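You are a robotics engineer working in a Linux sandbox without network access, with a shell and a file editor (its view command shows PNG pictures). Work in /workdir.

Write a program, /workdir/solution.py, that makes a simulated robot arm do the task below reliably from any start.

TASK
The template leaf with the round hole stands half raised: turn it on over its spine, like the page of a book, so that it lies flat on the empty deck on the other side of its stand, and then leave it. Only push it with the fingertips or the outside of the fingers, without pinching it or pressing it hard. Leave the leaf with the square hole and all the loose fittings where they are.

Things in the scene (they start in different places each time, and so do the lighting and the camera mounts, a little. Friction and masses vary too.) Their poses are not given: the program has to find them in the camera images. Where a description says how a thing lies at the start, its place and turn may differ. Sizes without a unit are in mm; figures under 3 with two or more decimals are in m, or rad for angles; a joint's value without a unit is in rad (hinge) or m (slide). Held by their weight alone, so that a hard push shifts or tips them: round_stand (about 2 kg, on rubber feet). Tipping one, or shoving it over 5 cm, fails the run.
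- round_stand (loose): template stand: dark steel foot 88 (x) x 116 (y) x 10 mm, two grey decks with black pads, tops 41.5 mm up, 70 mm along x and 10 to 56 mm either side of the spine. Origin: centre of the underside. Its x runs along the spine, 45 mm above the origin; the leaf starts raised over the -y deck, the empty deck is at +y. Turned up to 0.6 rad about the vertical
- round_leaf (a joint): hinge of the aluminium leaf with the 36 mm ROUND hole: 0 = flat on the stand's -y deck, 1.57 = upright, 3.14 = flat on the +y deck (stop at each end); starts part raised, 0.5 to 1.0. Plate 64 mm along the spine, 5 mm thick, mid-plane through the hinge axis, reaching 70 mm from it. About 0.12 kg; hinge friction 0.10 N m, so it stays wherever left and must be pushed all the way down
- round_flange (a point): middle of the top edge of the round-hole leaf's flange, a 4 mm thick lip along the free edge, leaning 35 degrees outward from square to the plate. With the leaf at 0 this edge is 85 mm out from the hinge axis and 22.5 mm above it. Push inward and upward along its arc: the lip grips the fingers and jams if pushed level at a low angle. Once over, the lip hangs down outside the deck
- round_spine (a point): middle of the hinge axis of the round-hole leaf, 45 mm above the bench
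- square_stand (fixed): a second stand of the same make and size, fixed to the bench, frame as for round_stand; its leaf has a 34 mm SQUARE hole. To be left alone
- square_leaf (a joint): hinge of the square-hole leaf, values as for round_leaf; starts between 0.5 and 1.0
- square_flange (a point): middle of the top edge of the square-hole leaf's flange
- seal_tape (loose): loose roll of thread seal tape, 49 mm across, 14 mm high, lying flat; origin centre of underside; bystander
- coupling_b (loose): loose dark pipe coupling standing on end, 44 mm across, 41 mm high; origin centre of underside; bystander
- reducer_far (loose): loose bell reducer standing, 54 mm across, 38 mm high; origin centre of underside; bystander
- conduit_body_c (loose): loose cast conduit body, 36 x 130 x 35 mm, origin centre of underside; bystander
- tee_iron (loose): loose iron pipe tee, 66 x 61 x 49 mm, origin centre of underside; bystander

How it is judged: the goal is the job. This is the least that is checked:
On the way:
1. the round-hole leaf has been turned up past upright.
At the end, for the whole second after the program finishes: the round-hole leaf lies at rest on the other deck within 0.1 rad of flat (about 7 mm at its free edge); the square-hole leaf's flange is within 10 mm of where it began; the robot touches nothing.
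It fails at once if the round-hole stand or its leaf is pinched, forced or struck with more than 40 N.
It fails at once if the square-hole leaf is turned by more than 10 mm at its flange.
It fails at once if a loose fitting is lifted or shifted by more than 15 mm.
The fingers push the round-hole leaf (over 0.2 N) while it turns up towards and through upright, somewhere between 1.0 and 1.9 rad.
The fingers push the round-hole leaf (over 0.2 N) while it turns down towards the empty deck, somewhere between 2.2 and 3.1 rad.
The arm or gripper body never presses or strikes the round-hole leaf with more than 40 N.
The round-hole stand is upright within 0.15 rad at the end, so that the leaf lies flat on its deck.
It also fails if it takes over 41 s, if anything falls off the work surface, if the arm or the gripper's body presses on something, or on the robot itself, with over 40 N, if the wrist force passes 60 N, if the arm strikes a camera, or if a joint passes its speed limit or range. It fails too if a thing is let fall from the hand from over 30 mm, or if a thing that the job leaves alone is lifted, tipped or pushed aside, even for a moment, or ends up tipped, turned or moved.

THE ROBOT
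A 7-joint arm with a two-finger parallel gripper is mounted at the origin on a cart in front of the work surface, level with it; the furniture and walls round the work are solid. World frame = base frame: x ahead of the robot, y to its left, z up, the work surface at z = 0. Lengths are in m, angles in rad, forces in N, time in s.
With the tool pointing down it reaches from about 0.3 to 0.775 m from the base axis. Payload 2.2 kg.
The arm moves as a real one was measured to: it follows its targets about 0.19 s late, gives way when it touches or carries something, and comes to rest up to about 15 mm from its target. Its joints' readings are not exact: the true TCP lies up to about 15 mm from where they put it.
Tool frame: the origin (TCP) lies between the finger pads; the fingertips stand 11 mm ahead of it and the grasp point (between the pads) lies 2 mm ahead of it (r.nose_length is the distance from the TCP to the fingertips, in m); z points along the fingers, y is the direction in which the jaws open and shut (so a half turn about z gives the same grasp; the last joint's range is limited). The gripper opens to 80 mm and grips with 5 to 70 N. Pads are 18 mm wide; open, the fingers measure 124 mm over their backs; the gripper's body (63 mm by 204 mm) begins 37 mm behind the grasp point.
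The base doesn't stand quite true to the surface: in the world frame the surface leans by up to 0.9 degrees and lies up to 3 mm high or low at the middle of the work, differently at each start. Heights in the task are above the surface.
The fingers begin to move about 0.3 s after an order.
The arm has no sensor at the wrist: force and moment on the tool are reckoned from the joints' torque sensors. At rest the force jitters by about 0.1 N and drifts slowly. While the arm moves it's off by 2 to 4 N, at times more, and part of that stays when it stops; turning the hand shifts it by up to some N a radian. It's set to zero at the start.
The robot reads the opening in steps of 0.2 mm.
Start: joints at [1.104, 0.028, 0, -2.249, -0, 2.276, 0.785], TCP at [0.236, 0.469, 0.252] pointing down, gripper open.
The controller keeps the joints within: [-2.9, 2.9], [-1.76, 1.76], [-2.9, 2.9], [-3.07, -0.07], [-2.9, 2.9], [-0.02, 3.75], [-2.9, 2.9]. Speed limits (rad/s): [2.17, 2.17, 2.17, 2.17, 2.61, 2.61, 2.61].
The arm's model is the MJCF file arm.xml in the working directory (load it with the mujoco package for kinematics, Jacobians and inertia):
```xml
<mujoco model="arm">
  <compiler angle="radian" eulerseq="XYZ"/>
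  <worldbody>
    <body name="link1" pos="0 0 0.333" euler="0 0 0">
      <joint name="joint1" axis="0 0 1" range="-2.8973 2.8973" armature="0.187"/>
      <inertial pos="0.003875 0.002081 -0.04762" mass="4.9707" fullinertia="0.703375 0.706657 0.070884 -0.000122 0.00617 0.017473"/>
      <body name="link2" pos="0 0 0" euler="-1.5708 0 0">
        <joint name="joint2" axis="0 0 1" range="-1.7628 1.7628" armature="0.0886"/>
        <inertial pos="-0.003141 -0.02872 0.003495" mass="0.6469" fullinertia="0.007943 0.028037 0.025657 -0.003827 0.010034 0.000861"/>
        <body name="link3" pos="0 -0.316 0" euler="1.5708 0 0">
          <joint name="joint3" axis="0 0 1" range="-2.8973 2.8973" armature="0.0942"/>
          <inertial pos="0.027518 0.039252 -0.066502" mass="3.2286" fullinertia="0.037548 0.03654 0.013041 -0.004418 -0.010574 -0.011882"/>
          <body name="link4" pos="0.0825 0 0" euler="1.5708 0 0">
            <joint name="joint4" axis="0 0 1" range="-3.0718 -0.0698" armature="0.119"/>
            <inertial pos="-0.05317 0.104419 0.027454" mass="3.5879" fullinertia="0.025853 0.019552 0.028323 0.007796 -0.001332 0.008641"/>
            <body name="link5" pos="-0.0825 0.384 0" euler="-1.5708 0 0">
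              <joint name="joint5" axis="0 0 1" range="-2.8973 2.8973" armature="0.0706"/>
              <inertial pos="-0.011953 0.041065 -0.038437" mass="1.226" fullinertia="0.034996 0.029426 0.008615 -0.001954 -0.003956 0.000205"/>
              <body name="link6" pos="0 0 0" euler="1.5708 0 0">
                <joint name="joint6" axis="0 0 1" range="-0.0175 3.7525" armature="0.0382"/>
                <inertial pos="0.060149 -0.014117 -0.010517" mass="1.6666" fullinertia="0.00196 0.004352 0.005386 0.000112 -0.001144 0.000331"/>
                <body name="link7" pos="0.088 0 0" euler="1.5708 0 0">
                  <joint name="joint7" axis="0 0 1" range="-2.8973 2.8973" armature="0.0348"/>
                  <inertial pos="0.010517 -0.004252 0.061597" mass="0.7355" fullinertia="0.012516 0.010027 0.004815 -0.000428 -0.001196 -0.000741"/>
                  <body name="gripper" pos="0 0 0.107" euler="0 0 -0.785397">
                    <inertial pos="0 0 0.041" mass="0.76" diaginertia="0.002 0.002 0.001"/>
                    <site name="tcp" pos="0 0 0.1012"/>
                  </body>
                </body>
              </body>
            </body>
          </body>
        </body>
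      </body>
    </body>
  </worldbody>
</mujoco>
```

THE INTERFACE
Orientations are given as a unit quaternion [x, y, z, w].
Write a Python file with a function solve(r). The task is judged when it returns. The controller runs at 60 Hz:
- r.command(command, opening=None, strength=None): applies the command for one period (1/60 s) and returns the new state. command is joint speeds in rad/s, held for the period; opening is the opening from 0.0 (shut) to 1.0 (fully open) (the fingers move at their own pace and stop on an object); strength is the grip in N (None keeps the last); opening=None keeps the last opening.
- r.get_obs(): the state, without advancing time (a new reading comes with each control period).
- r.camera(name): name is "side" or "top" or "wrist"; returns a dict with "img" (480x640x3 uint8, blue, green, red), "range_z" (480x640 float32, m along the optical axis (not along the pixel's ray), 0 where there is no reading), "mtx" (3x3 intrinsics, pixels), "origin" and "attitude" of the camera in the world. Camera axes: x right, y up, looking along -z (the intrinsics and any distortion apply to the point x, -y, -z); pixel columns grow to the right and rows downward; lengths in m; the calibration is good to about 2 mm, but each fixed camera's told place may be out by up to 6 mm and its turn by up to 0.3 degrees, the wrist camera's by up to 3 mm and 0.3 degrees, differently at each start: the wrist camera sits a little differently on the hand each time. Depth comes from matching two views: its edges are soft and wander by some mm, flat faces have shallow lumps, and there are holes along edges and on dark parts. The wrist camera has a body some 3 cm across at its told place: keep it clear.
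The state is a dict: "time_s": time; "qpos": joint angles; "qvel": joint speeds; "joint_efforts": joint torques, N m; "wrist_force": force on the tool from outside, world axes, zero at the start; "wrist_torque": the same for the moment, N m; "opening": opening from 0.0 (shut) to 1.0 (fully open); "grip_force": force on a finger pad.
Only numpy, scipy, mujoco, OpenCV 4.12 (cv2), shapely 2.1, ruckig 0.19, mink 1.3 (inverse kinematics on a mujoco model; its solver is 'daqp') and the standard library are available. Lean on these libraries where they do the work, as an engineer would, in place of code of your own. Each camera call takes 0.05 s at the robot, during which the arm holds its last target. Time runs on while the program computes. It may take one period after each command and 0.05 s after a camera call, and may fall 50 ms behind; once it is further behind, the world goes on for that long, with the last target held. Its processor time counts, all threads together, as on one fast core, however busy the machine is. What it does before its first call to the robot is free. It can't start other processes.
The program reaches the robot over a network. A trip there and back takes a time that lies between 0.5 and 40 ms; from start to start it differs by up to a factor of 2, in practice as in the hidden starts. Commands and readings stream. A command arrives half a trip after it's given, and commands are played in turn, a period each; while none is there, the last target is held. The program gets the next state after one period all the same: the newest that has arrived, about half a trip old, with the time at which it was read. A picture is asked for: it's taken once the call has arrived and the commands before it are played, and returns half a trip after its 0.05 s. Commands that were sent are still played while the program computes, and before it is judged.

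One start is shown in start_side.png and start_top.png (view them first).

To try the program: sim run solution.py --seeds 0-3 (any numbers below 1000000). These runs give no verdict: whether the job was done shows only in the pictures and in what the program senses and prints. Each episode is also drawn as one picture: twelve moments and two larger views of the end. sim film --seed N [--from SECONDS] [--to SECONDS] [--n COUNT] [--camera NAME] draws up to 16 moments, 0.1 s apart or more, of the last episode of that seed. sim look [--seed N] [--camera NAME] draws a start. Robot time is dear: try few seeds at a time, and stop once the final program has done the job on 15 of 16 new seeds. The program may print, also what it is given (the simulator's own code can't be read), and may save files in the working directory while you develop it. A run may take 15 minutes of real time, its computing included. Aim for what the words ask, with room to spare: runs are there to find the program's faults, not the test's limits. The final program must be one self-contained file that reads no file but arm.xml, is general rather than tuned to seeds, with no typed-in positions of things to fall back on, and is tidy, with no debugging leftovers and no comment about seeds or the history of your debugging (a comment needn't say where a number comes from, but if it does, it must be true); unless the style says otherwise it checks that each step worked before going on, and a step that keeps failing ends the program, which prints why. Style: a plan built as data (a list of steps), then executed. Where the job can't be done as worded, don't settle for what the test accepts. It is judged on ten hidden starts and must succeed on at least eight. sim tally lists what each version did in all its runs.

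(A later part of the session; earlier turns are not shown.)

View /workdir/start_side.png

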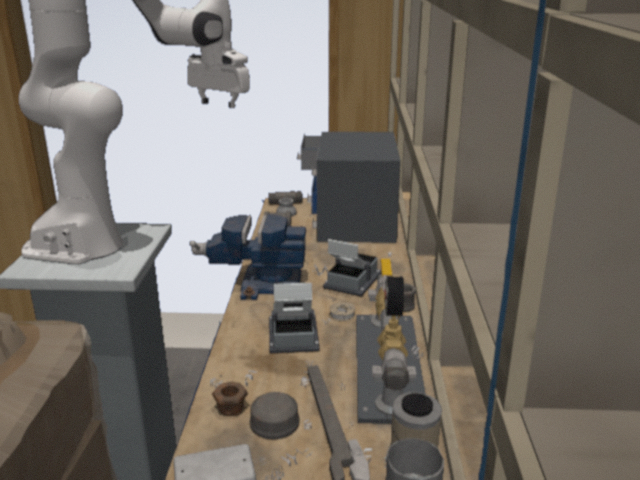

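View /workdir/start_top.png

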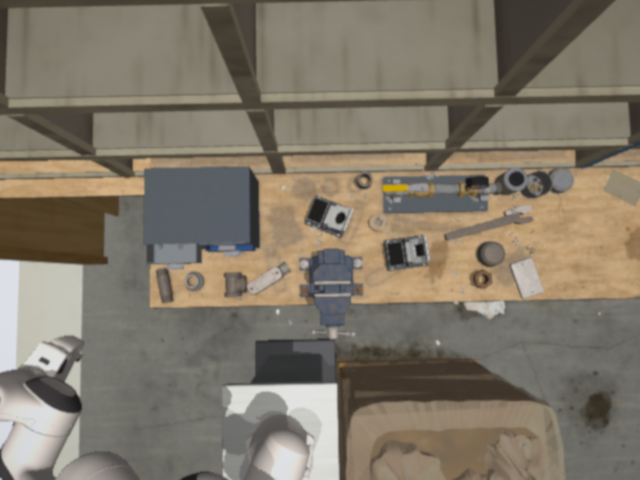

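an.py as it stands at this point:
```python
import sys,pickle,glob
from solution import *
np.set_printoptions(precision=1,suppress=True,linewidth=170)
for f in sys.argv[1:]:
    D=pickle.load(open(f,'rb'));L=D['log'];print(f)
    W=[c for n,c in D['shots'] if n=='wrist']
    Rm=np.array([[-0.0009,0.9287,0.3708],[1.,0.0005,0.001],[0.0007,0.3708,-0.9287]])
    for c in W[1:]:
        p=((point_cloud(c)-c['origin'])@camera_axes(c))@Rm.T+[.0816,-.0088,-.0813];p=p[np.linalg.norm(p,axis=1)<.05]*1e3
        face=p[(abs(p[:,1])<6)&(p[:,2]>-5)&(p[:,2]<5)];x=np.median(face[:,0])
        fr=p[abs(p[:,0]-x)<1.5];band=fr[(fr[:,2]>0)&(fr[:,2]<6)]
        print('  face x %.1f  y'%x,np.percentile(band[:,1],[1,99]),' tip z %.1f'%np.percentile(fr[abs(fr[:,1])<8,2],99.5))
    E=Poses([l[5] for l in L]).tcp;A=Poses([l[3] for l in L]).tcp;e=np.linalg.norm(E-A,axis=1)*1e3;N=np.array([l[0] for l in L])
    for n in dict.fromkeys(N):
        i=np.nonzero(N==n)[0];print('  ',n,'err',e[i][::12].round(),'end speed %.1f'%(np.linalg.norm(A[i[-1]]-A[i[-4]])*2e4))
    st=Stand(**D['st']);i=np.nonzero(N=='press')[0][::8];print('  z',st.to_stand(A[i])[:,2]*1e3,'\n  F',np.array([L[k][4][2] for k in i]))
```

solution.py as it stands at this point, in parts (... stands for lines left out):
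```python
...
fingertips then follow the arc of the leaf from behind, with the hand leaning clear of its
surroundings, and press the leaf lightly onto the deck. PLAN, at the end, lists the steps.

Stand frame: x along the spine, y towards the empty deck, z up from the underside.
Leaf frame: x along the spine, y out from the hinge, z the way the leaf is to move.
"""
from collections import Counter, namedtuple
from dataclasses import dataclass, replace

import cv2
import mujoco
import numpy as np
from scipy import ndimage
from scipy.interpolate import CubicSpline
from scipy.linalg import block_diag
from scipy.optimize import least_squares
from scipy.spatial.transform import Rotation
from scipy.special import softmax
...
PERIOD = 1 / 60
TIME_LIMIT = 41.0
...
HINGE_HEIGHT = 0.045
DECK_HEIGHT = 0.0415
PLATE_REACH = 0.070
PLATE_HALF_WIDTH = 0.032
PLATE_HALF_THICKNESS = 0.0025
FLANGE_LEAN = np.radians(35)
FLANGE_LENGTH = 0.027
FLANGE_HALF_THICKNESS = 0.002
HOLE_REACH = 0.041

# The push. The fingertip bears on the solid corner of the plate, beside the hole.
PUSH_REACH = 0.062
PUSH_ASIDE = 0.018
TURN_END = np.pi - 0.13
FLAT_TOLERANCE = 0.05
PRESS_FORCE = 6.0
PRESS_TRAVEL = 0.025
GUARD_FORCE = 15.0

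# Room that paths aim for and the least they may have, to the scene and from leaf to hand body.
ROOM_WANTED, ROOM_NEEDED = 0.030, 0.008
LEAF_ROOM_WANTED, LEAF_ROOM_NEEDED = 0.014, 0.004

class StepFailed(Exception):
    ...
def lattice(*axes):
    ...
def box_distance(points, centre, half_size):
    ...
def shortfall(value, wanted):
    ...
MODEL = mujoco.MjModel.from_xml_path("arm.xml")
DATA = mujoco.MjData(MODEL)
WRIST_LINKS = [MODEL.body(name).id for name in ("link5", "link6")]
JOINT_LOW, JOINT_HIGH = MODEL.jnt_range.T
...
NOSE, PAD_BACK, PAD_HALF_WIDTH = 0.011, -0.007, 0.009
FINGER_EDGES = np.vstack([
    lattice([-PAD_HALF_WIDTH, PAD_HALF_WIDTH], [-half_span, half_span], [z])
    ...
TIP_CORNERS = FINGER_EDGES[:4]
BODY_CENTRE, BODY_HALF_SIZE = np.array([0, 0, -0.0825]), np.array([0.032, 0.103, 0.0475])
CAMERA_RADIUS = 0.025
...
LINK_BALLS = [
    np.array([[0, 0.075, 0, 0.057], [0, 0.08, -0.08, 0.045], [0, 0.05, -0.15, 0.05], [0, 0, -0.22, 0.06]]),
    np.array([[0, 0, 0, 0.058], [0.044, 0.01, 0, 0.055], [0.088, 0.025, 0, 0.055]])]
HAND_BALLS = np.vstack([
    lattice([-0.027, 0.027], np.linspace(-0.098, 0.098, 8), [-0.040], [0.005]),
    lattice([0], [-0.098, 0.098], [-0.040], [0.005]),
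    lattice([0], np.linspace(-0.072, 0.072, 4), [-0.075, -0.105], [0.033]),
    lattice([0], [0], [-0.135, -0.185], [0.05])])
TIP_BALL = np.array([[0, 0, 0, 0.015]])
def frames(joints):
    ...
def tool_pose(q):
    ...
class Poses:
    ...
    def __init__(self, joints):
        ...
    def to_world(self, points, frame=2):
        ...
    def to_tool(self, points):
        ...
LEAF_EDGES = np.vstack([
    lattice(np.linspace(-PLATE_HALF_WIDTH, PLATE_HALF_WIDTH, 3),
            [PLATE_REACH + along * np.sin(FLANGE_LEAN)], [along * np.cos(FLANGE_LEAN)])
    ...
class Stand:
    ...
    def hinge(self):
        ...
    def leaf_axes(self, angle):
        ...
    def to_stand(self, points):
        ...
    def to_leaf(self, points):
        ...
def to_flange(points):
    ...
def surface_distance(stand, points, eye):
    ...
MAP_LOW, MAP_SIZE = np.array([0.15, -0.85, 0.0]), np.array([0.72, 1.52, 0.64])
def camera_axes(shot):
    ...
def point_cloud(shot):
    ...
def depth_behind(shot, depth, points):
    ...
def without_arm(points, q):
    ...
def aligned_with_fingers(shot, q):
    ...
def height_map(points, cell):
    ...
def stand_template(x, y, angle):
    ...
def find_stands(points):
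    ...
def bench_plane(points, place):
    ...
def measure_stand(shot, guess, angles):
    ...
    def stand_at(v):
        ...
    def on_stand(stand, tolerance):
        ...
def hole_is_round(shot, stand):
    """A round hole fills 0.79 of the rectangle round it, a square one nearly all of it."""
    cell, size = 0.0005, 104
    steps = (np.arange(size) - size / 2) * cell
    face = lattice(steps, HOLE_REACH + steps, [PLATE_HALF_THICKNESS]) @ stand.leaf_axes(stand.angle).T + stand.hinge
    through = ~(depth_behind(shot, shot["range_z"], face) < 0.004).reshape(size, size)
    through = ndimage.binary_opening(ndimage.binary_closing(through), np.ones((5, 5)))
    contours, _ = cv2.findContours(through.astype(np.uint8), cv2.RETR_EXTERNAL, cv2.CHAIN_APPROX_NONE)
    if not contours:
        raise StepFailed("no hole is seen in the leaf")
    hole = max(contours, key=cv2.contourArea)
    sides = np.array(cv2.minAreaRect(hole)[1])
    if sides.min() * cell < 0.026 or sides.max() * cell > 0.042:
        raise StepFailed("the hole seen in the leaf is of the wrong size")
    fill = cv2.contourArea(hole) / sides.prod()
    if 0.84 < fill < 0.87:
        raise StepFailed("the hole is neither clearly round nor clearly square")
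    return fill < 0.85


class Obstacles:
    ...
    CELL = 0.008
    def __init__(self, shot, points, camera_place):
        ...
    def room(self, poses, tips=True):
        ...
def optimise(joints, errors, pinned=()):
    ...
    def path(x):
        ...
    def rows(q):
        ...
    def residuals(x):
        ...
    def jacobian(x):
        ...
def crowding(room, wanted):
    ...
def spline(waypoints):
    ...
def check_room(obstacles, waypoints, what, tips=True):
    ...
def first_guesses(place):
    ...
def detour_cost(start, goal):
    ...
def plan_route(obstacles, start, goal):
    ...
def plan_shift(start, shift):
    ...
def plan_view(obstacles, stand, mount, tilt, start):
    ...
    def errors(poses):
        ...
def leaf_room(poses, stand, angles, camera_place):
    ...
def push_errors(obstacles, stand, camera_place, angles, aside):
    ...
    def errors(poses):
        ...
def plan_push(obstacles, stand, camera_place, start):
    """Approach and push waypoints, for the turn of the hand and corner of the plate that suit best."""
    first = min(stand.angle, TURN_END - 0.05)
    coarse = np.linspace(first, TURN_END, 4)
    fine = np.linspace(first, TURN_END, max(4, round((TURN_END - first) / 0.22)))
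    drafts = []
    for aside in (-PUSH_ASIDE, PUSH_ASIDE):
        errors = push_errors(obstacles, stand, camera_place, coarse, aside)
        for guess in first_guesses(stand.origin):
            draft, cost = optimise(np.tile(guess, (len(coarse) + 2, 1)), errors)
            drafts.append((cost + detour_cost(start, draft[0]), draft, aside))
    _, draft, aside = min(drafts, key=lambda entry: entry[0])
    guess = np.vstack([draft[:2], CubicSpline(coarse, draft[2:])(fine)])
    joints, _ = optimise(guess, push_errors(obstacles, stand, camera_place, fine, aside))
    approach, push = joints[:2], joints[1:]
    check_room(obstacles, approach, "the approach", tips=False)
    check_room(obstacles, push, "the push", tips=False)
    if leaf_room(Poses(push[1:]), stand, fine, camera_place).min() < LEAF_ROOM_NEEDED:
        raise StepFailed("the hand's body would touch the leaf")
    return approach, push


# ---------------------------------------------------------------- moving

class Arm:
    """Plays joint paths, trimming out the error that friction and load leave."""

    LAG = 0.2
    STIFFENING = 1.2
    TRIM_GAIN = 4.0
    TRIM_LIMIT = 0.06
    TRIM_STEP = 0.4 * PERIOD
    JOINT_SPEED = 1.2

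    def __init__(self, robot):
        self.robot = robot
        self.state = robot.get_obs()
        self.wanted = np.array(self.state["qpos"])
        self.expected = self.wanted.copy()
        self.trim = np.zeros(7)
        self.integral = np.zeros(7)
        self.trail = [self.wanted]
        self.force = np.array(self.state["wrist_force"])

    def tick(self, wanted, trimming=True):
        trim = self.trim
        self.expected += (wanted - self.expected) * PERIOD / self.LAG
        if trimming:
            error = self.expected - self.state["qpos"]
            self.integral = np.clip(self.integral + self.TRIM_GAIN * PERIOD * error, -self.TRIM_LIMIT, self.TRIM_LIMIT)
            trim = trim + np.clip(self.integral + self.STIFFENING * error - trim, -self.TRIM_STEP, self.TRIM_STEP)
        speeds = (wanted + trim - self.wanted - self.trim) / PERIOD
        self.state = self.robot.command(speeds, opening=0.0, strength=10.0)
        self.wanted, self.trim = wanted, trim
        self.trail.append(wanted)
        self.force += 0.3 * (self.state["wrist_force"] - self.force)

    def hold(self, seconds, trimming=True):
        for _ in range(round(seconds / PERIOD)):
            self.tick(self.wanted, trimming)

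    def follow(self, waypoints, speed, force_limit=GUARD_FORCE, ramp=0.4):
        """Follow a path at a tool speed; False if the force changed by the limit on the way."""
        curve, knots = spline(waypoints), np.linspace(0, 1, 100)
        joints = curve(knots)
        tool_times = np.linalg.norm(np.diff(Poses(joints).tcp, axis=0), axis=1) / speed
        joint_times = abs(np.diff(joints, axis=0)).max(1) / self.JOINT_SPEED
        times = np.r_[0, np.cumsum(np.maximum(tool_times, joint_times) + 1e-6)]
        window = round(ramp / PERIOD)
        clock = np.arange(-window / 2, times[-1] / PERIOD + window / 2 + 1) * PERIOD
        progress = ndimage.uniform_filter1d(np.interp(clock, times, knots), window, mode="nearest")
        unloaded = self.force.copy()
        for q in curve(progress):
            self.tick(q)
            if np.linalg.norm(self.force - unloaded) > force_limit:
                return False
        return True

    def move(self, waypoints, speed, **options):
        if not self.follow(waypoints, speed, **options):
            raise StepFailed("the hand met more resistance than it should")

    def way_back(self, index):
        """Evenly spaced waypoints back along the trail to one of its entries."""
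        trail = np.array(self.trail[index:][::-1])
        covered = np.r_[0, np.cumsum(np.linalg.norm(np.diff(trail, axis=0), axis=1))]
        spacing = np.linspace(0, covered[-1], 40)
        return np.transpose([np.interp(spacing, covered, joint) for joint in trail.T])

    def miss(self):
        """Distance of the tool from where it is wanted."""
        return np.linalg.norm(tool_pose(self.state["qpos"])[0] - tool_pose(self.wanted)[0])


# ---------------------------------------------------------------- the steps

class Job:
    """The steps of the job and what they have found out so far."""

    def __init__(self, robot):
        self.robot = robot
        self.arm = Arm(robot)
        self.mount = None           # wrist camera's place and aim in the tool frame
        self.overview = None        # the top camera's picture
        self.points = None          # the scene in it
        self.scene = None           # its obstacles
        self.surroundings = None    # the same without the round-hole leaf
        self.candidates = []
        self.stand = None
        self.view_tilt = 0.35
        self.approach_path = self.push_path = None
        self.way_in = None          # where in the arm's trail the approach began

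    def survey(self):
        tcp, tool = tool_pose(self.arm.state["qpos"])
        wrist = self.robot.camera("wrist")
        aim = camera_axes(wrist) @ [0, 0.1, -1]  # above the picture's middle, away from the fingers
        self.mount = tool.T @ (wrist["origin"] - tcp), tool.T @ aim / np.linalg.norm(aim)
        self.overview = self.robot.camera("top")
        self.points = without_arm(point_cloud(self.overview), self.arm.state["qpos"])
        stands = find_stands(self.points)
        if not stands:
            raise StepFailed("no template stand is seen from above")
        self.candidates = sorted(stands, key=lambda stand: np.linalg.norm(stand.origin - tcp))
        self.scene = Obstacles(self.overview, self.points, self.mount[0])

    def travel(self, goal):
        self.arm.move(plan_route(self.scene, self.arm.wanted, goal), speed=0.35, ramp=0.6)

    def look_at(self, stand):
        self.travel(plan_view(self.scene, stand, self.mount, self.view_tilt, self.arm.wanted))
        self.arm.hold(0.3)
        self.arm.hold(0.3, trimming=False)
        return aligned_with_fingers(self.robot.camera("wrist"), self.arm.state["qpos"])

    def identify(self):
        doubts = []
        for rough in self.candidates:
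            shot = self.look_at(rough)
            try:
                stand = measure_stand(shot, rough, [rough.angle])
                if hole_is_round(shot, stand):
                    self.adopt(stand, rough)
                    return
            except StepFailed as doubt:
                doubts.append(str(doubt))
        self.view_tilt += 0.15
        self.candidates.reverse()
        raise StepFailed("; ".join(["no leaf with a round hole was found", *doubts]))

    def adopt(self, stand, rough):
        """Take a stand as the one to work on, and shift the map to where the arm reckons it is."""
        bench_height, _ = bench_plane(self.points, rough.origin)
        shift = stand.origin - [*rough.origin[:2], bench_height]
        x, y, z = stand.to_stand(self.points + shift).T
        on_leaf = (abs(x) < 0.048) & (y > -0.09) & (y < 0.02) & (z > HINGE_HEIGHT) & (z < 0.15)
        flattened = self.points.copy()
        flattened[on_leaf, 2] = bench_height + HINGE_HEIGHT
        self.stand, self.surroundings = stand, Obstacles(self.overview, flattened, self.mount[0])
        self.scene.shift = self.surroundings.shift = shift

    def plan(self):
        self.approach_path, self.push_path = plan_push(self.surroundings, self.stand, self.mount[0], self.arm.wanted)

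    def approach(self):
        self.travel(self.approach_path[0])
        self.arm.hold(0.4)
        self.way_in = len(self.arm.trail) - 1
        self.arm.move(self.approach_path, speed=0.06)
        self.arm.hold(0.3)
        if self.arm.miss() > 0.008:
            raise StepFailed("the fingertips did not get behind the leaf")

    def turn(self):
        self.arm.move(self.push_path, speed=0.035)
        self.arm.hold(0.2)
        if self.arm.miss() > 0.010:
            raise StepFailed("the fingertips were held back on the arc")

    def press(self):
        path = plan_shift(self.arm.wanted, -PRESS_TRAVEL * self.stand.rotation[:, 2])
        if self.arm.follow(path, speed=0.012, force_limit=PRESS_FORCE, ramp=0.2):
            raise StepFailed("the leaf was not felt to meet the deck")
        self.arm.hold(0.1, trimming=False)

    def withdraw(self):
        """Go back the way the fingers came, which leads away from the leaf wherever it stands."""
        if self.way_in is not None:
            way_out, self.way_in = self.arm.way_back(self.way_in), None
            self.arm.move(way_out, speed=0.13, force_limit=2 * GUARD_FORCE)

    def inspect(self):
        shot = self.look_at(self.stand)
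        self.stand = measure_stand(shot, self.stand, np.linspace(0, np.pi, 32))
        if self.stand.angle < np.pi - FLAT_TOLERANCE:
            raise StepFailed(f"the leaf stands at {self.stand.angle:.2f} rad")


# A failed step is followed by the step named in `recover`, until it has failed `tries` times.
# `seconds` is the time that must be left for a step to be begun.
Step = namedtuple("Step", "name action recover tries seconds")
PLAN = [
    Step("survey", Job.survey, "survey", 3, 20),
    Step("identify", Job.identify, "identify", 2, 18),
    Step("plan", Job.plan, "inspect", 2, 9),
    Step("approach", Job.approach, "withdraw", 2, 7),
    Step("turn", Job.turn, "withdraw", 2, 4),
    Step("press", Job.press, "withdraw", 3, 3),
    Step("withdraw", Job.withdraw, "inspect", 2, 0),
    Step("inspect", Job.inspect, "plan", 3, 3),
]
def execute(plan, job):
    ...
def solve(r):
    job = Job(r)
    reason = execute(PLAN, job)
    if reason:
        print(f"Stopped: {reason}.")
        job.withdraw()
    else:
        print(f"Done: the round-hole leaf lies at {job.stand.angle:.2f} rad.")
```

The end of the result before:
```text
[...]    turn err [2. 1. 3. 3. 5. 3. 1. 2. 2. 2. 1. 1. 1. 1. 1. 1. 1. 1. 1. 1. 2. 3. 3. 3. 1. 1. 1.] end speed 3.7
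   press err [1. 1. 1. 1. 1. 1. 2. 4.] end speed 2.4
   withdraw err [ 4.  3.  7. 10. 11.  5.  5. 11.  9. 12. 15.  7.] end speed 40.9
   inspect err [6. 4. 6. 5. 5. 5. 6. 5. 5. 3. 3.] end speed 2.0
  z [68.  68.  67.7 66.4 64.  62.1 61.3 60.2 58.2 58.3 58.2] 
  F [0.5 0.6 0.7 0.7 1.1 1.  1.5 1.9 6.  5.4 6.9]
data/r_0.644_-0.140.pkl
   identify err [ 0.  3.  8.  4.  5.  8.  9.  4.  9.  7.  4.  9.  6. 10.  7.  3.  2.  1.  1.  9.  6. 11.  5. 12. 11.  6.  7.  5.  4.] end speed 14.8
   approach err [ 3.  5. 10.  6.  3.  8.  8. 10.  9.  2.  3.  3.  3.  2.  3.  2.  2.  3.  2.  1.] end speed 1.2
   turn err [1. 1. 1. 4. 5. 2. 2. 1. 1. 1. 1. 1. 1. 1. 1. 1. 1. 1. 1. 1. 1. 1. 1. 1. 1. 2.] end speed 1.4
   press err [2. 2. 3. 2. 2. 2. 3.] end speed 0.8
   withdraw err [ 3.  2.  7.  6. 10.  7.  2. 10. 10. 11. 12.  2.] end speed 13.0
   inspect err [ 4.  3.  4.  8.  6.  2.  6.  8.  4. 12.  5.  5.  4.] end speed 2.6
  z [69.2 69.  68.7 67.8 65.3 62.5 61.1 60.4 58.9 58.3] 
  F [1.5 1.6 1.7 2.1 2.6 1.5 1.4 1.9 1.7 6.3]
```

```bash
cd /workdir; cat > an2.py <<'E'
import sys,pickle
from solution import *
np.set_printoptions(precision=1,suppress=True,linewidth=190)
for f in sys.argv[1:]:
    D=pickle.load(open(f,'rb'));L=D['log'];N=np.array([l[0] for l in L]);st=Stand(**D['st'])
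    W=Poses([l[2] for l in L]).tcp;A=Poses([l[3] for l in L]).tcp
    i=np.nonzero(N=='withdraw')[0];print(f,'\n off path',np.linalg.norm(A[i,None]-W[None,i],axis=2).min(1)[::6]*1e3)
    k=np.arange(i[0]-24,i[0]+30,3);print(' Fz',np.array([L[j][4][2] for j in k]))
    i=np.nonzero(N=='inspect')[0][-48::3];print(' settle',((A[i]-W[i])*1e3).T)
E
python an2.py data/r_0.596_-0.200.pkl data/r_0.620_-0.108.pkl
```

```text
data/r_0.596_-0.200.pkl 
 off path [ 1.1  1.   1.   1.   0.5  5.4 10.1  8.3  4.8  5.4  3.9  2.6  3.5  2.3  7.2  5.8  5.6 10.9  6.8  3.3  4.7  0.8  5.7  7.1]
 Fz [ 3.9  8.   7.4  7.1  7.1  7.7  9.2 10.1 10.5 10.6 11.4 11.9 11.9 11.8 11.8  8.   3.3  0.8]
 settle [[ -2.   -1.7  -0.9   0.    0.6   0.5  -0.3  -1.8  -3.3  -4.6  -5.1  -4.9  -4.1  -3.2  -2.2  -1.5]
 [-16.8 -13.4  -7.9  -1.8   3.6   6.6   6.3   3.2  -1.3  -5.5  -8.   -8.3  -6.6  -4.2  -1.8   0. ]
 [ -5.   -2.6  -1.   -0.2  -0.3  -1.   -2.   -2.5  -2.4  -2.2  -1.9  -1.7  -1.5  -1.4  -1.3  -1.1]]
data/r_0.620_-0.108.pkl 
 off path [ 1.1  1.2  1.2  1.1  0.8  1.1  9.6 12.2  8.3  2.   1.6  5.   7.9  2.7  6.9  5.9  5.3 11.8  4.8  7.8  6.2  4.1  8.7  6.9]
 Fz [ 3.6  4.2  5.3  6.2  7.2  8.2  9.4 10.8 11.2 11.2 12.  13.  12.9 12.6 12.  11.1  8.2  3.7]
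 settle [[ -4.3  -2.9  -3.1  -4.7  -6.9  -8.9 -10.2 -10.2  -8.9  -6.5  -3.3  -0.4   1.7   2.7   2.9   2.6]
 [ -7.2  -3.1  -1.1  -1.5  -3.6  -6.7  -9.3 -10.   -9.1  -6.9  -3.8  -0.5   2.2   4.    4.8   5. ]
 [ -6.2  -6.6  -7.5  -8.2  -8.2  -7.3  -6.   -4.6  -3.   -1.5  -0.3   0.3   0.3  -0.1  -0.6  -1. ]]
```

```bash
cd /workdir; python - <<'E'
s=open('solution.py').read()
def rep(a,b):
    global s
    assert s.count(a)==1,a
    s=s.replace(a,b)
rep("STIFFENING = 1.2","STIFFENING = 0.5");rep("TRIM_GAIN = 4.0","TRIM_GAIN = 2.7")
rep("PRESS_FORCE = 6.0","PRESS_FORCE = 5.0");rep("PRESS_TRAVEL = 0.025","PRESS_TRAVEL = 0.030")
rep("way_out, speed=0.13","way_out, speed=0.09")
rep("        self.arm.hold(0.1, trimming=False)\n","")
rep('''    def hold(self, seconds, trimming=True):
        for _ in range(round(seconds / PERIOD)):
            self.tick(self.wanted, trimming)
''','''    def hold(self, seconds):
        for _ in range(round(seconds / PERIOD)):
            self.tick(self.wanted)

    def come_to_rest(self):
        """Stop trimming and wait, for a second at most, until the joints stand still."""
        for _ in range(10):
            before = np.array(self.state["qpos"])
            for _ in range(6):
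                self.tick(self.wanted, trimming=False)
            if abs(self.state["qpos"] - before).max() < 0.001:
                return
''')
rep("self.arm.hold(0.3, trimming=False)","self.arm.come_to_rest()")
rep("self.approach_path, speed=0.06","self.approach_path, speed=0.05")
rep("self.push_path, speed=0.035","self.push_path, speed=0.03")
open('solution.py','w').write(s)
E
rm data/r_*; cat solution.py tail.py > dbg.py; sim run dbg.py --seeds 9-12 | grep -v drawn; python an.py data/r_* | grep -E "data|err"; python an2.py data/r_* | grep -E "off|Fz"
```

```text
seed 9: ran (24.99 s, 1.77 s of it while the program computed)
  peaks (forces smoothed over 0.04 s; joint_speed as a share of its limit): {'wrist_N': 7.94, 'joint_speed': 0.47}
  printed:
    survey    0.8 
    identify  4.5 dF 5.2 miss 7.6 stand [ 0.643 -0.135  0.006] yaw 0.530 th 0.819
    plan      4.9  room 24 lean [ 0.368  0.316 -0.045  0.304]
    approach  10.0 dF 4.1 miss 1.3
    turn      16.1 dF 4.7 miss 2.6 lowcorner [-20.   52.7  55.7]
    press     17.4 dF 5.5 miss 5.5 lowcorner [-19.8  54.1  44.7]
    withdraw  20.6 dF 9.0 miss 4.5
    inspect   23.7 dF 4.0 miss 2.4 stand [ 0.644 -0.136  0.005] yaw 0.535 th 3.140
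    Done: the round-hole leaf lies at 3.14 rad.
    data/r_0.644_-0.120.pkl
seed 10: ran (22.38 s, 1.62 s of it while the program computed)
  peaks (forces smoothed over 0.04 s; joint_speed as a share of its limit): {'wrist_N': 9.25, 'joint_speed': 0.38}
  printed:
    survey    0.8 
    identify  4.6 dF 4.2 miss 7.7 stand [ 0.605 -0.161  0.008] yaw -0.204 th 0.896
    plan      5.0  room 27 lean [-0.066  0.405 -0.022  0.167]
    approach  8.6 dF 3.5 miss 0.6
    turn      14.6 dF 7.2 miss 0.4 lowcorner [-17.5  48.4  53.7]
    press     15.9 dF 5.7 miss 6.8 lowcorner [-17.5  49.4  45. ]
    withdraw  19.1 dF 9.2 miss 3.5
    inspect   21.1 dF 3.5 miss 6.5 stand [ 0.604 -0.163  0.008] yaw -0.209 th 3.143
    Done: the round-hole leaf lies at 3.14 rad.
    data/r_0.608_-0.148.pkl
seed 11: ran (24.97 s, 1.68 s of it while the program computed)
  peaks (forces smoothed over 0.04 s; joint_speed as a share of its limit): {'wrist_N': 9.76, 'joint_speed': 0.46}
  printed:
    survey    0.8 
    identify  6.5 dF 4.1 miss 6.8 stand [ 0.464 -0.4    0.005] yaw -0.622 th 0.762
    plan      6.8  room 40 lean [-0.045  0.477 -0.025  0.17 ]
    approach  10.8 dF 6.3 miss 0.7
    turn      17.0 dF 5.4 miss 0.9 lowcorner [14.1 47.7 54. ]
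    press     18.2 dF 5.6 miss 6.6 lowcorner [14.1 48.7 47. ]
    withdraw  21.4 dF 9.0 miss 3.3
    inspect   23.7 dF 3.5 miss 3.8 stand [ 0.462 -0.401  0.004] yaw -0.622 th 3.141
    Done: the round-hole leaf lies at 3.14 rad.
    data/r_0.620_-0.084.pkl
seed 12: ran (22.21 s, 1.57 s of it while the program computed)
  peaks (forces smoothed over 0.04 s; joint_speed as a share of its limit): {'wrist_N': 9.62, 'joint_speed': 0.37}
  printed:
    survey    0.7 
    identify  4.3 dF 6.3 miss 7.5 stand [ 0.624 -0.11   0.01 ] yaw -0.499 th 0.974
    plan      4.7  room 25 lean [-0.193  0.355 -0.187  0.48 ]
    approach  8.3 dF 5.6 miss 0.6
    turn      14.1 dF 5.2 miss 0.8 lowcorner [-13.4  59.3  54.5]
    press     15.9 dF 5.9 miss 7.0 lowcorner [-14.9  60.4  41.6]
    withdraw  19.1 dF 10.5 miss 3.6
    inspect   20.9 dF 3.6 miss 5.6 stand [ 0.622 -0.111  0.009] yaw -0.501 th 3.142
    Done: the round-hole leaf lies at 3.14 rad.
    data/r_0.620_-0.088.pkl
4 run
data/r_0.608_-0.148.pkl
   identify err [ 0.  3. 10.  5.  7. 11.  8.  7.  8.  7.  6.  6.  7. 12.  9.  2.  5.] end speed 5.6
   approach err [ 4.  8.  8.  4. 11. 17.  9.  6.  6.  4.  4.  4.  3.  1.  1.  1.  2.  2.  1.] end speed 0.9
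   turn err [1. 1. 2. 1. 4. 5. 5. 3. 2. 1. 1. 1. 1. 1. 1. 1. 1. 1. 2. 3. 4. 4. 3. 3. 2. 1. 2. 2. 1. 2.] end speed 0.9
   press err [1. 1. 2. 1. 1. 1. 3.] end speed 0.9
   withdraw err [ 5.  5.  2. 12. 13.  8.  4.  3.  5.  8.  5.  7.  9.  6.  5.  4.] end speed 46.7
   inspect err [ 4.  3.  7.  7. 16. 20. 10.  8.  7.  6.] end speed 0.8
data/r_0.620_-0.084.pkl
   identify err [ 0.  3. 10.  5.  7. 11.  8.  7.  8.  7.  6.  8. 13. 12.  4.  4.  4.  9.  7.  1.  8. 12. 14. 10.  3.  3.] end speed 1.1
   approach err [ 5.  6.  5.  4.  2.  8. 11.  6.  3.  3.  2.  3.  4.  1.  1.  0.  0.  1.  2.  1.] end speed 0.7
   turn err [0. 1. 2. 1. 5. 6. 4. 3. 1. 1. 1. 1. 1. 1. 1. 1. 1. 1. 1. 2. 2. 3. 4. 4. 3. 3. 2. 1. 1. 1. 1. 0.] end speed 0.4
   press err [0. 1. 1. 1. 1. 2. 4.] end speed 1.2
   withdraw err [ 5.  5.  2. 12. 13.  7.  3.  2.  6.  8.  3.  6.  8.  7.  4.  3.  4.] end speed 48.6
   inspect err [ 6.  3.  5.  4.  6. 11. 11.  7.  4.  3.  4.] end speed 0.4
data/r_0.620_-0.088.pkl
   identify err [ 0.  3. 10.  5.  7. 11.  8.  7.  8.  7.  6.  8. 13. 11.  4.  4.] end speed 3.1
   approach err [ 4.  7.  8.  4.  8. 13.  6.  5.  4.  3.  5.  4.  1.  1.  0.  1.  2.  2.  1.] end speed 1.1
   turn err [1. 1. 2. 1. 2. 4. 5. 2. 3. 2. 1. 2. 1. 1. 2. 3. 5. 5. 5. 4. 2. 1. 2. 2. 1. 1. 0. 1. 2.] end speed 3.6
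   press err [1. 1. 2. 2. 2. 2. 2. 2. 3. 5.] end speed 1.7
   withdraw err [ 5.  5.  3. 12. 12.  5.  3.  3.  3.  2.  8.  7.  6.  5.  4.  6.] end speed 39.2
   inspect err [ 5.  2.  6.  6. 14. 17.  8.  6.  5.] end speed 3.9
data/r_0.644_-0.120.pkl
   identify err [ 0.  3.  9.  3.  7. 11.  9.  8.  8.  7.  6.  7.  9. 13.  8.  1.  5.] end speed 5.9
   approach err [3. 5. 5. 5. 3. 2. 2. 1. 2. 2. 4. 5. 5. 8. 4. 2. 2. 3. 2. 5. 4. 2. 2. 4. 2. 1.] end speed 2.3
   turn err [1. 1. 2. 3. 5. 6. 6. 4. 4. 3. 3. 2. 2. 2. 2. 1. 2. 2. 2. 2. 1. 1. 1. 2. 2. 2. 2. 2. 3. 3. 3.] end speed 7.6
   press err [2. 2. 3. 2. 2. 2. 3.] end speed 3.1
   withdraw err [ 4.  4.  3.  9. 10.  5.  2.  5.  6.  4.  3.  4.  9.  8.  9.  5.] end speed 47.9
   inspect err [5. 3. 5. 7. 7. 6. 5. 2. 2. 3. 4. 5. 4. 3. 2.] end speed 3.1
 off path [ 1.4  1.4  1.4  1.4  1.4  1.2  3.7 11.6 13.1 11.2  7.4  4.   2.2  1.9  3.8  3.9  2.6  4.7  6.2  5.   2.9  2.6  3.5  3.8  3.6  5.8  5.7  5.3  4.9  3.7  2.3  1.4]
 Fz [2.4 3.6 3.3 3.2 3.9 4.4 5.  5.9 6.7 7.6 8.3 8.5 8.5 8.4 8.3 7.7 7.2 5.5]
 off path [ 0.4  0.4  0.4  0.4  0.3  0.2  2.8  9.1 10.8 10.1  7.3  4.1  2.4  0.7  2.8  3.2  4.2  6.1  5.7  3.2  2.5  3.   3.3  3.4  2.4  4.2  5.6  4.9  4.4  3.8  2.8  1.5  0.8]
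 Fz [4.5 4.4 4.2 4.2 4.7 5.2 5.6 6.3 7.1 8.  8.7 8.8 8.9 8.8 8.7 8.3 7.7 6.1]
 off path [ 1.5  1.4  1.4  1.3  1.3  0.8  4.5  9.9 11.9  8.5  5.   2.5  0.9  1.2  2.2  3.   3.4  3.1  3.2  3.9  6.4  8.4  6.6  3.1  1.7  3.3  4.5  4.2  3.9  3.7  3.3  2.9]
 Fz [1.9 5.1 4.4 4.4 4.5 5.1 5.7 6.3 7.1 8.1 8.8 9.2 9.2 9.2 9.2 9.3 7.6 3.9]
 off path [ 2.4  2.4  2.3  2.2  1.9  0.9  6.3 10.2 10.2  8.4  5.9  3.1  1.8  1.9  3.3  4.5  4.2  3.1  3.2  3.9  3.   1.5  1.4  2.7  2.6  4.5  6.3  8.1  7.9  5.9  3.7  2.6]
 Fz [ 1.   0.8  1.   3.2  3.5  3.3  3.2  4.   4.8  5.5  6.3  6.5  6.4  6.3  5.9  5.5  2.4 -1.3]
```

```bash
cd /workdir; python - <<'E'
s=open('solution.py').read()
def rep(a,b):
    global s
    assert s.count(a)==1,a
    s=s.replace(a,b)
rep(s[s.index("    def way_back"):s.index("    def miss")],'''    def mark(self):
        return len(self.trail) - 1

    def retrace(self, mark, speed):
        """Go back along the trail to a mark."""
        trail = np.array(self.trail[mark:][::-1])
        covered = np.r_[0, np.cumsum(np.linalg.norm(np.diff(trail, axis=0), axis=1))]
        spacing = np.linspace(0, covered[-1], 40)
        self.move(np.transpose([np.interp(spacing, covered, joint) for joint in trail.T]), speed,
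                  force_limit=2 * GUARD_FORCE)
        del self.trail[mark + 1:]

''')
rep("self.way_in = len(self.arm.trail) - 1","self.way_in = self.arm.mark()")
rep(s[s.index("    def press(self)"):s.index("    def withdraw")],'''    def press(self):
        """Push the leaf down until the deck is felt, then ease off again."""
        above = self.arm.mark()
        path = plan_shift(self.arm.wanted, -PRESS_TRAVEL * self.stand.rotation[:, 2])
        felt = not self.arm.follow(path, speed=0.012, force_limit=PRESS_FORCE, ramp=0.2)
        self.arm.retrace(above, speed=0.05)
        self.arm.hold(0.3)
        if not felt:
            raise StepFailed("the leaf was not felt to meet the deck")

''')
rep('''            way_out, self.way_in = self.arm.way_back(self.way_in), None
            self.arm.move(way_out, speed=0.09, force_limit=2 * GUARD_FORCE)
''','''            self.arm.retrace(self.way_in, speed=0.09)
            self.way_in = None
''')
rep('"withdraw", "inspect", 2, 0' if 0 else 'Job.withdraw, "inspect", 2, 0','Job.withdraw, "withdraw", 2, 0')
rep('''        job.withdraw()
    else''','''        with suppress(StepFailed):
            job.withdraw()
    else''')
rep("from dataclasses","from contextlib import suppress\nfrom dataclasses")
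open('solution.py','w').write(s)
E
cat solution.py > dbg2.py; cat >> dbg2.py <<'E'
_plan=Job.plan;n_=[0]
def p2(self):
    _plan(self);n_[0]+=1
    if n_[0]==1: self.push_path=self.push_path[:(5 if self.stand.origin[1]>-.3 else -1)]
def pr2(self):
    if n_[0]>1: Job.press(self)
PLAN[2]=PLAN[2]._replace(action=p2);PLAN[5]=PLAN[5]._replace(action=pr2)
E
cat tail.py >> dbg2.py; sim run dbg2.py --seeds 10,11
sed 's/    if 0.84 < fill/    print("fill %.3f"%fill,(sides*.5).round(1),end=" ")\n    if 0.84 < fill/' solution.py > tmp_s.py; python - <<'E'
from tmp_s import *
import glob,pickle
for f in sorted(glob.glob('data/[rl]_*')):
    D=pickle.load(open(f,'rb'))
    top=D['top'] if 'top' in D else [c for n,c in D['shots'] if n=='top'][0]
    W=[w for w,o in D['w']] if 'w' in D else [c for n,c in D['shots'] if n=='wrist'][1:-1][:2]
    C=find_stands(point_cloud(top))
    for w in W:
        c=min(C,key=lambda c:np.linalg.norm(c.origin-w['origin']+camera_axes(w)[:,2]*.25))
        try: print(hole_is_round(w,measure_stand(w,c,[c.angle])))
        except StepFailed as e: print(e)
E
```

```text
seed 10: ran (31.39 s, 1.94 s of it while the program computed)
  peaks (forces smoothed over 0.04 s; joint_speed as a share of its limit): {'wrist_N': 7.08, 'joint_speed': 0.38}
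  printed:
    survey    0.8 
    identify  4.6 dF 4.2 miss 7.7 stand [ 0.605 -0.161  0.008] yaw -0.204 th 0.896
    plan      5.0  room 27 lean [-0.066  0.405 -0.024  0.325]
    approach  8.6 dF 3.5 miss 0.6
    turn      11.4 dF 7.2 miss 0.7 lowcorner [-21.9 -28.2  98.3]
    press     11.4  lowcorner [-21.9 -28.2  98.3]
    withdraw  13.3 dF 4.8 miss 4.0
    inspect   15.3 dF 4.1 miss 6.5 stand [ 0.604 -0.162  0.008] yaw -0.215 th 1.653
    Step 'inspect' failed (the leaf stands at 1.65 rad); going on with 'plan'.
    plan      15.6  room 29 lean [-0.073  0.3   -0.03   0.178]
    approach  19.1 dF 4.2 miss 0.5
    turn      23.4 dF 4.4 miss 0.6 lowcorner [-12.7  49.9  53.7]
    press     25.8 dF 7.7 miss 7.1 lowcorner [-9.9 51.  47. ]
    withdraw  28.2 dF 3.7 miss 1.9
    inspect   30.1 dF 5.1 miss 5.0 stand [ 0.604 -0.163  0.008] yaw -0.205 th 3.142
    Done: the round-hole leaf lies at 3.14 rad.
    data/r_0.608_-0.148.pkl
seed 11: ran (33.93 s, 2.12 s of it while the program computed)
  peaks (forces smoothed over 0.04 s; joint_speed as a share of its limit): {'wrist_N': 7.4, 'joint_speed': 0.46}
  printed:
    survey    0.8 
    identify  6.5 dF 4.1 miss 6.8 stand [ 0.464 -0.4    0.005] yaw -0.622 th 0.762
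    plan      6.8  room 48 lean [-0.045  0.477 -0.023  0.194]
    approach  10.8 dF 6.3 miss 0.7
    turn      16.3 dF 5.4 miss 1.6 lowcorner [13.7 34.7 66.8]
    press     16.3  lowcorner [13.7 34.7 66.8]
    withdraw  19.2 dF 5.0 miss 2.9
    inspect   21.5 dF 4.9 miss 3.9 stand [ 0.463 -0.401  0.004] yaw -0.625 th 2.759
    Step 'inspect' failed (the leaf stands at 2.76 rad); going on with 'plan'.
    plan      21.7  room 47 lean [-0.108  0.157 -0.013  0.134]
    approach  25.2 dF 4.5 miss 0.6
    turn      27.1 dF 5.5 miss 0.6 lowcorner [27.9 51.5 54.3]
    press     29.3 dF 8.0 miss 6.8 lowcorner [28.4 52.5 47.3]
    withdraw  31.0 dF 5.2 miss 2.1
    inspect   32.6 dF 3.3 miss 4.3 stand [ 0.462 -0.401  0.004] yaw -0.622 th 3.141
    Done: the round-hole leaf lies at 3.14 rad.
    data/r_0.620_-0.084.pkl
seed 10 drawn, picture: /workdir/pics/film_24_10.png
seed 11 drawn, picture: /workdir/pics/film_24_11.png
2 run
fill 0.793 [35. 35.] True
fill 0.946 [33.6 33.8] False
fill 0.951 [33.5 34. ] False
fill 0.803 [35.5 35.5] True
fill 0.952 [33.5 33.5] False
fill 0.947 [34.5 34. ] False
fill 0.792 [35.5 35. ] True
fill 0.950 [34. 34.] False
fill 0.943 [33.8 33.1] False
fill 0.799 [34.5 34. ] True
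fill 0.947 [34.3 34.7] False
fill 0.963 [34.  33.5] False
fill 0.796 [36.  34.5] True
no hole is seen in the leaf
fill 0.953 [35. 34.] False
fill 0.784 [36. 36.] True
fill 0.798 [35.5 34.5] True
fill 0.783 [36. 36.] True
```

```bash
cd /workdir; sed -i 's/if 0.84 < fill < 0.87:/if 0.85 <= fill < 0.90:/' solution.py; sed -n '490,$p' solution.py; awk 'length>120' solution.py; sim run solution.py --seeds 100-103
```

```text

    return errors


def plan_push(obstacles, stand, camera_place, start):
    """Approach and push waypoints, for the turn of the hand and corner of the plate that suit best."""
    first = min(stand.angle, TURN_END - 0.05)
    coarse = np.linspace(first, TURN_END, 4)
    fine = np.linspace(first, TURN_END, max(4, round((TURN_END - first) / 0.22)))
    drafts = []
    for aside in (-PUSH_ASIDE, PUSH_ASIDE):
        errors = push_errors(obstacles, stand, camera_place, coarse, aside)
        for guess in first_guesses(stand.origin):
            draft, cost = optimise(np.tile(guess, (len(coarse) + 2, 1)), errors)
            drafts.append((cost + detour_cost(start, draft[0]), draft, aside))
    _, draft, aside = min(drafts, key=lambda entry: entry[0])
    guess = np.vstack([draft[:2], CubicSpline(coarse, draft[2:])(fine)])
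    joints, _ = optimise(guess, push_errors(obstacles, stand, camera_place, fine, aside))
    approach, push = joints[:2], joints[1:]
    check_room(obstacles, approach, "the approach", tips=False)
    check_room(obstacles, push, "the push", tips=False)
    if leaf_room(Poses(push[1:]), stand, fine, camera_place).min() < LEAF_ROOM_NEEDED:
        raise StepFailed("the hand's body would touch the leaf")
    return approach, push


# ---------------------------------------------------------------- moving

class Arm:
    """Plays joint paths, trimming out the error that friction and load leave."""

    LAG = 0.2
    STIFFENING = 0.5
    TRIM_GAIN = 2.7
    TRIM_LIMIT = 0.06
    TRIM_STEP = 0.4 * PERIOD
    JOINT_SPEED = 1.2

    def __init__(self, robot):
        self.robot = robot
        self.state = robot.get_obs()
        self.wanted = np.array(self.state["qpos"])
        self.expected = self.wanted.copy()
        self.trim = np.zeros(7)
        self.integral = np.zeros(7)
        self.trail = [self.wanted]
        self.force = np.array(self.state["wrist_force"])

    def tick(self, wanted, trimming=True):
        trim = self.trim
        self.expected += (wanted - self.expected) * PERIOD / self.LAG
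        if trimming:
            error = self.expected - self.state["qpos"]
            self.integral = np.clip(self.integral + self.TRIM_GAIN * PERIOD * error, -self.TRIM_LIMIT, self.TRIM_LIMIT)
            trim = trim + np.clip(self.integral + self.STIFFENING * error - trim, -self.TRIM_STEP, self.TRIM_STEP)
        speeds = (wanted + trim - self.wanted - self.trim) / PERIOD
        self.state = self.robot.command(speeds, opening=0.0, strength=10.0)
        self.wanted, self.trim = wanted, trim
        self.trail.append(wanted)
        self.force += 0.3 * (self.state["wrist_force"] - self.force)

    def hold(self, seconds):
        for _ in range(round(seconds / PERIOD)):
            self.tick(self.wanted)

    def come_to_rest(self):
        """Stop trimming and wait, for a second at most, until the joints stand still."""
        for _ in range(10):
            before = np.array(self.state["qpos"])
            for _ in range(6):
                self.tick(self.wanted, trimming=False)
            if abs(self.state["qpos"] - before).max() < 0.001:
                return

    def follow(self, waypoints, speed, force_limit=GUARD_FORCE, ramp=0.4):
        """Follow a path at a tool speed; False if the force changed by the limit on the way."""
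        curve, knots = spline(waypoints), np.linspace(0, 1, 100)
        joints = curve(knots)
        tool_times = np.linalg.norm(np.diff(Poses(joints).tcp, axis=0), axis=1) / speed
        joint_times = abs(np.diff(joints, axis=0)).max(1) / self.JOINT_SPEED
        times = np.r_[0, np.cumsum(np.maximum(tool_times, joint_times) + 1e-6)]
        window = round(ramp / PERIOD)
        clock = np.arange(-window / 2, times[-1] / PERIOD + window / 2 + 1) * PERIOD
        progress = ndimage.uniform_filter1d(np.interp(clock, times, knots), window, mode="nearest")
        unloaded = self.force.copy()
        for q in curve(progress):
            self.tick(q)
            if np.linalg.norm(self.force - unloaded) > force_limit:
                return False
        return True

    def move(self, waypoints, speed, **options):
        if not self.follow(waypoints, speed, **options):
            raise StepFailed("the hand met more resistance than it should")

    def mark(self):
        return len(self.trail) - 1

    def retrace(self, mark, speed):
        """Go back along the trail to a mark."""
        trail = np.array(self.trail[mark:][::-1])
        covered = np.r_[0, np.cumsum(np.linalg.norm(np.diff(trail, axis=0), axis=1))]
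        spacing = np.linspace(0, covered[-1], 40)
        self.move(np.transpose([np.interp(spacing, covered, joint) for joint in trail.T]), speed,
                  force_limit=2 * GUARD_FORCE)
        del self.trail[mark + 1:]

    def miss(self):
        """Distance of the tool from where it is wanted."""
        return np.linalg.norm(tool_pose(self.state["qpos"])[0] - tool_pose(self.wanted)[0])


# ---------------------------------------------------------------- the steps

class Job:
    """The steps of the job and what they have found out so far."""

    def __init__(self, robot):
        self.robot = robot
        self.arm = Arm(robot)
        self.mount = None           # wrist camera's place and aim in the tool frame
        self.overview = None        # the top camera's picture
        self.points = None          # the scene in it
        self.scene = None           # its obstacles
        self.surroundings = None    # the same without the round-hole leaf
        self.candidates = []
        self.stand = None
        self.view_tilt = 0.35
        self.approach_path = self.push_path = None
        self.way_in = None          # where in the arm's trail the approach began

    def survey(self):
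        tcp, tool = tool_pose(self.arm.state["qpos"])
        wrist = self.robot.camera("wrist")
        aim = camera_axes(wrist) @ [0, 0.1, -1]  # above the picture's middle, away from the fingers
        self.mount = tool.T @ (wrist["origin"] - tcp), tool.T @ aim / np.linalg.norm(aim)
        self.overview = self.robot.camera("top")
        self.points = without_arm(point_cloud(self.overview), self.arm.state["qpos"])
        stands = find_stands(self.points)
        if not stands:
            raise StepFailed("no template stand is seen from above")
        self.candidates = sorted(stands, key=lambda stand: np.linalg.norm(stand.origin - tcp))
        self.scene = Obstacles(self.overview, self.points, self.mount[0])

    def travel(self, goal):
        self.arm.move(plan_route(self.scene, self.arm.wanted, goal), speed=0.35, ramp=0.6)

    def look_at(self, stand):
        self.travel(plan_view(self.scene, stand, self.mount, self.view_tilt, self.arm.wanted))
        self.arm.hold(0.3)
        self.arm.come_to_rest()
        return aligned_with_fingers(self.robot.camera("wrist"), self.arm.state["qpos"])

    def identify(self):
        doubts = []
        for rough in self.candidates:
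            shot = self.look_at(rough)
            try:
                stand = measure_stand(shot, rough, [rough.angle])
                if hole_is_round(shot, stand):
                    self.adopt(stand, rough)
                    return
            except StepFailed as doubt:
                doubts.append(str(doubt))
        self.view_tilt += 0.15
        self.candidates.reverse()
        raise StepFailed("; ".join(["no leaf with a round hole was found", *doubts]))

    def adopt(self, stand, rough):
        """Take a stand as the one to work on, and shift the map to where the arm reckons it is."""
        bench_height, _ = bench_plane(self.points, rough.origin)
        shift = stand.origin - [*rough.origin[:2], bench_height]
        x, y, z = stand.to_stand(self.points + shift).T
        on_leaf = (abs(x) < 0.048) & (y > -0.09) & (y < 0.02) & (z > HINGE_HEIGHT) & (z < 0.15)
        flattened = self.points.copy()
        flattened[on_leaf, 2] = bench_height + HINGE_HEIGHT
        self.stand, self.surroundings = stand, Obstacles(self.overview, flattened, self.mount[0])
        self.scene.shift = self.surroundings.shift = shift

    def plan(self):
        self.approach_path, self.push_path = plan_push(self.surroundings, self.stand, self.mount[0], self.arm.wanted)

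    def approach(self):
        self.travel(self.approach_path[0])
        self.arm.hold(0.4)
        self.way_in = self.arm.mark()
        self.arm.move(self.approach_path, speed=0.05)
        self.arm.hold(0.3)
        if self.arm.miss() > 0.008:
            raise StepFailed("the fingertips did not get behind the leaf")

    def turn(self):
        self.arm.move(self.push_path, speed=0.03)
        self.arm.hold(0.2)
        if self.arm.miss() > 0.010:
            raise StepFailed("the fingertips were held back on the arc")

    def press(self):
        """Push the leaf down until the deck is felt, then ease off again."""
        above = self.arm.mark()
        path = plan_shift(self.arm.wanted, -PRESS_TRAVEL * self.stand.rotation[:, 2])
        felt = not self.arm.follow(path, speed=0.012, force_limit=PRESS_FORCE, ramp=0.2)
        self.arm.retrace(above, speed=0.05)
        self.arm.hold(0.3)
        if not felt:
            raise StepFailed("the leaf was not felt to meet the deck")

    def withdraw(self):
        """Go back the way the fingers came, which leads away from the leaf wherever it stands."""
        if self.way_in is not None:
            self.arm.retrace(self.way_in, speed=0.09)
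            self.way_in = None

    def inspect(self):
        shot = self.look_at(self.stand)
        self.stand = measure_stand(shot, self.stand, np.linspace(0, np.pi, 32))
        if self.stand.angle < np.pi - FLAT_TOLERANCE:
            raise StepFailed(f"the leaf stands at {self.stand.angle:.2f} rad")


# A failed step is followed by the step named in `recover`, until it has failed `tries` times.
# `seconds` is the time that must be left for a step to be begun.
Step = namedtuple("Step", "name action recover tries seconds")
PLAN = [
    Step("survey", Job.survey, "survey", 3, 20),
    Step("identify", Job.identify, "identify", 2, 18),
    Step("plan", Job.plan, "inspect", 2, 9),
    Step("approach", Job.approach, "withdraw", 2, 7),
    Step("turn", Job.turn, "withdraw", 2, 4),
    Step("press", Job.press, "withdraw", 3, 3),
    Step("withdraw", Job.withdraw, "withdraw", 2, 0),
    Step("inspect", Job.inspect, "plan", 3, 3),
]


def execute(plan, job):
    """Run the steps; returns why the job was given up, or None once it is done."""
    names, failures, index = [step.name for step in plan], Counter(), 0
    while index < len(plan):
        step = plan[index]
        if TIME_LIMIT - job.robot.get_obs()["time_s"] < step.seconds:
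            return f"no time is left for step '{step.name}'"
        try:
            step.action(job)
            index += 1
        except StepFailed as failure:
            failures[step.name] += 1
            if failures[step.name] >= step.tries:
                return f"step '{step.name}' keeps failing: {failure}"
            print(f"Step '{step.name}' failed ({failure}); going on with '{step.recover}'.")
            index = names.index(step.recover)
    return None


def solve(r):
    job = Job(r)
    reason = execute(PLAN, job)
    if reason:
        print(f"Stopped: {reason}.")
        with suppress(StepFailed):
            job.withdraw()
    else:
        print(f"Done: the round-hole leaf lies at {job.stand.angle:.2f} rad.")
seed 100: ran (25.54 s, 1.79 s of it while the program computed)
  peaks (forces smoothed over 0.04 s; joint_speed as a share of its limit): {'wrist_N': 6.23, 'joint_speed': 0.38}
  printed:
    Done: the round-hole leaf lies at 3.14 rad.
seed 101: ran (24.4 s, 1.64 s of it while the program computed)
  peaks (forces smoothed over 0.04 s; joint_speed as a share of its limit): {'wrist_N': 10.05, 'joint_speed': 0.42}
  printed:
    Done: the round-hole leaf lies at 3.14 rad.
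seed 102: ran (24.12 s, 1.65 s of it while the program computed)
  peaks (forces smoothed over 0.04 s; joint_speed as a share of its limit): {'wrist_N': 6.16, 'joint_speed': 0.43}
  printed:
    Done: the round-hole leaf lies at 3.14 rad.
seed 103: ran (25.01 s, 1.68 s of it while the program computed)
  peaks (forces smoothed over 0.04 s; joint_speed as a share of its limit): {'wrist_N': 9.31, 'joint_speed': 0.45}
  printed:
    Done: the round-hole leaf lies at 3.14 rad.
seed 100 drawn, picture: /workdir/pics/film_28_100.png
seed 101 drawn, picture: /workdir/pics/film_28_101.png
seed 102 drawn, picture: /workdir/pics/film_28_102.png
seed 103 drawn, picture: /workdir/pics/film_28_103.png
4 run
```

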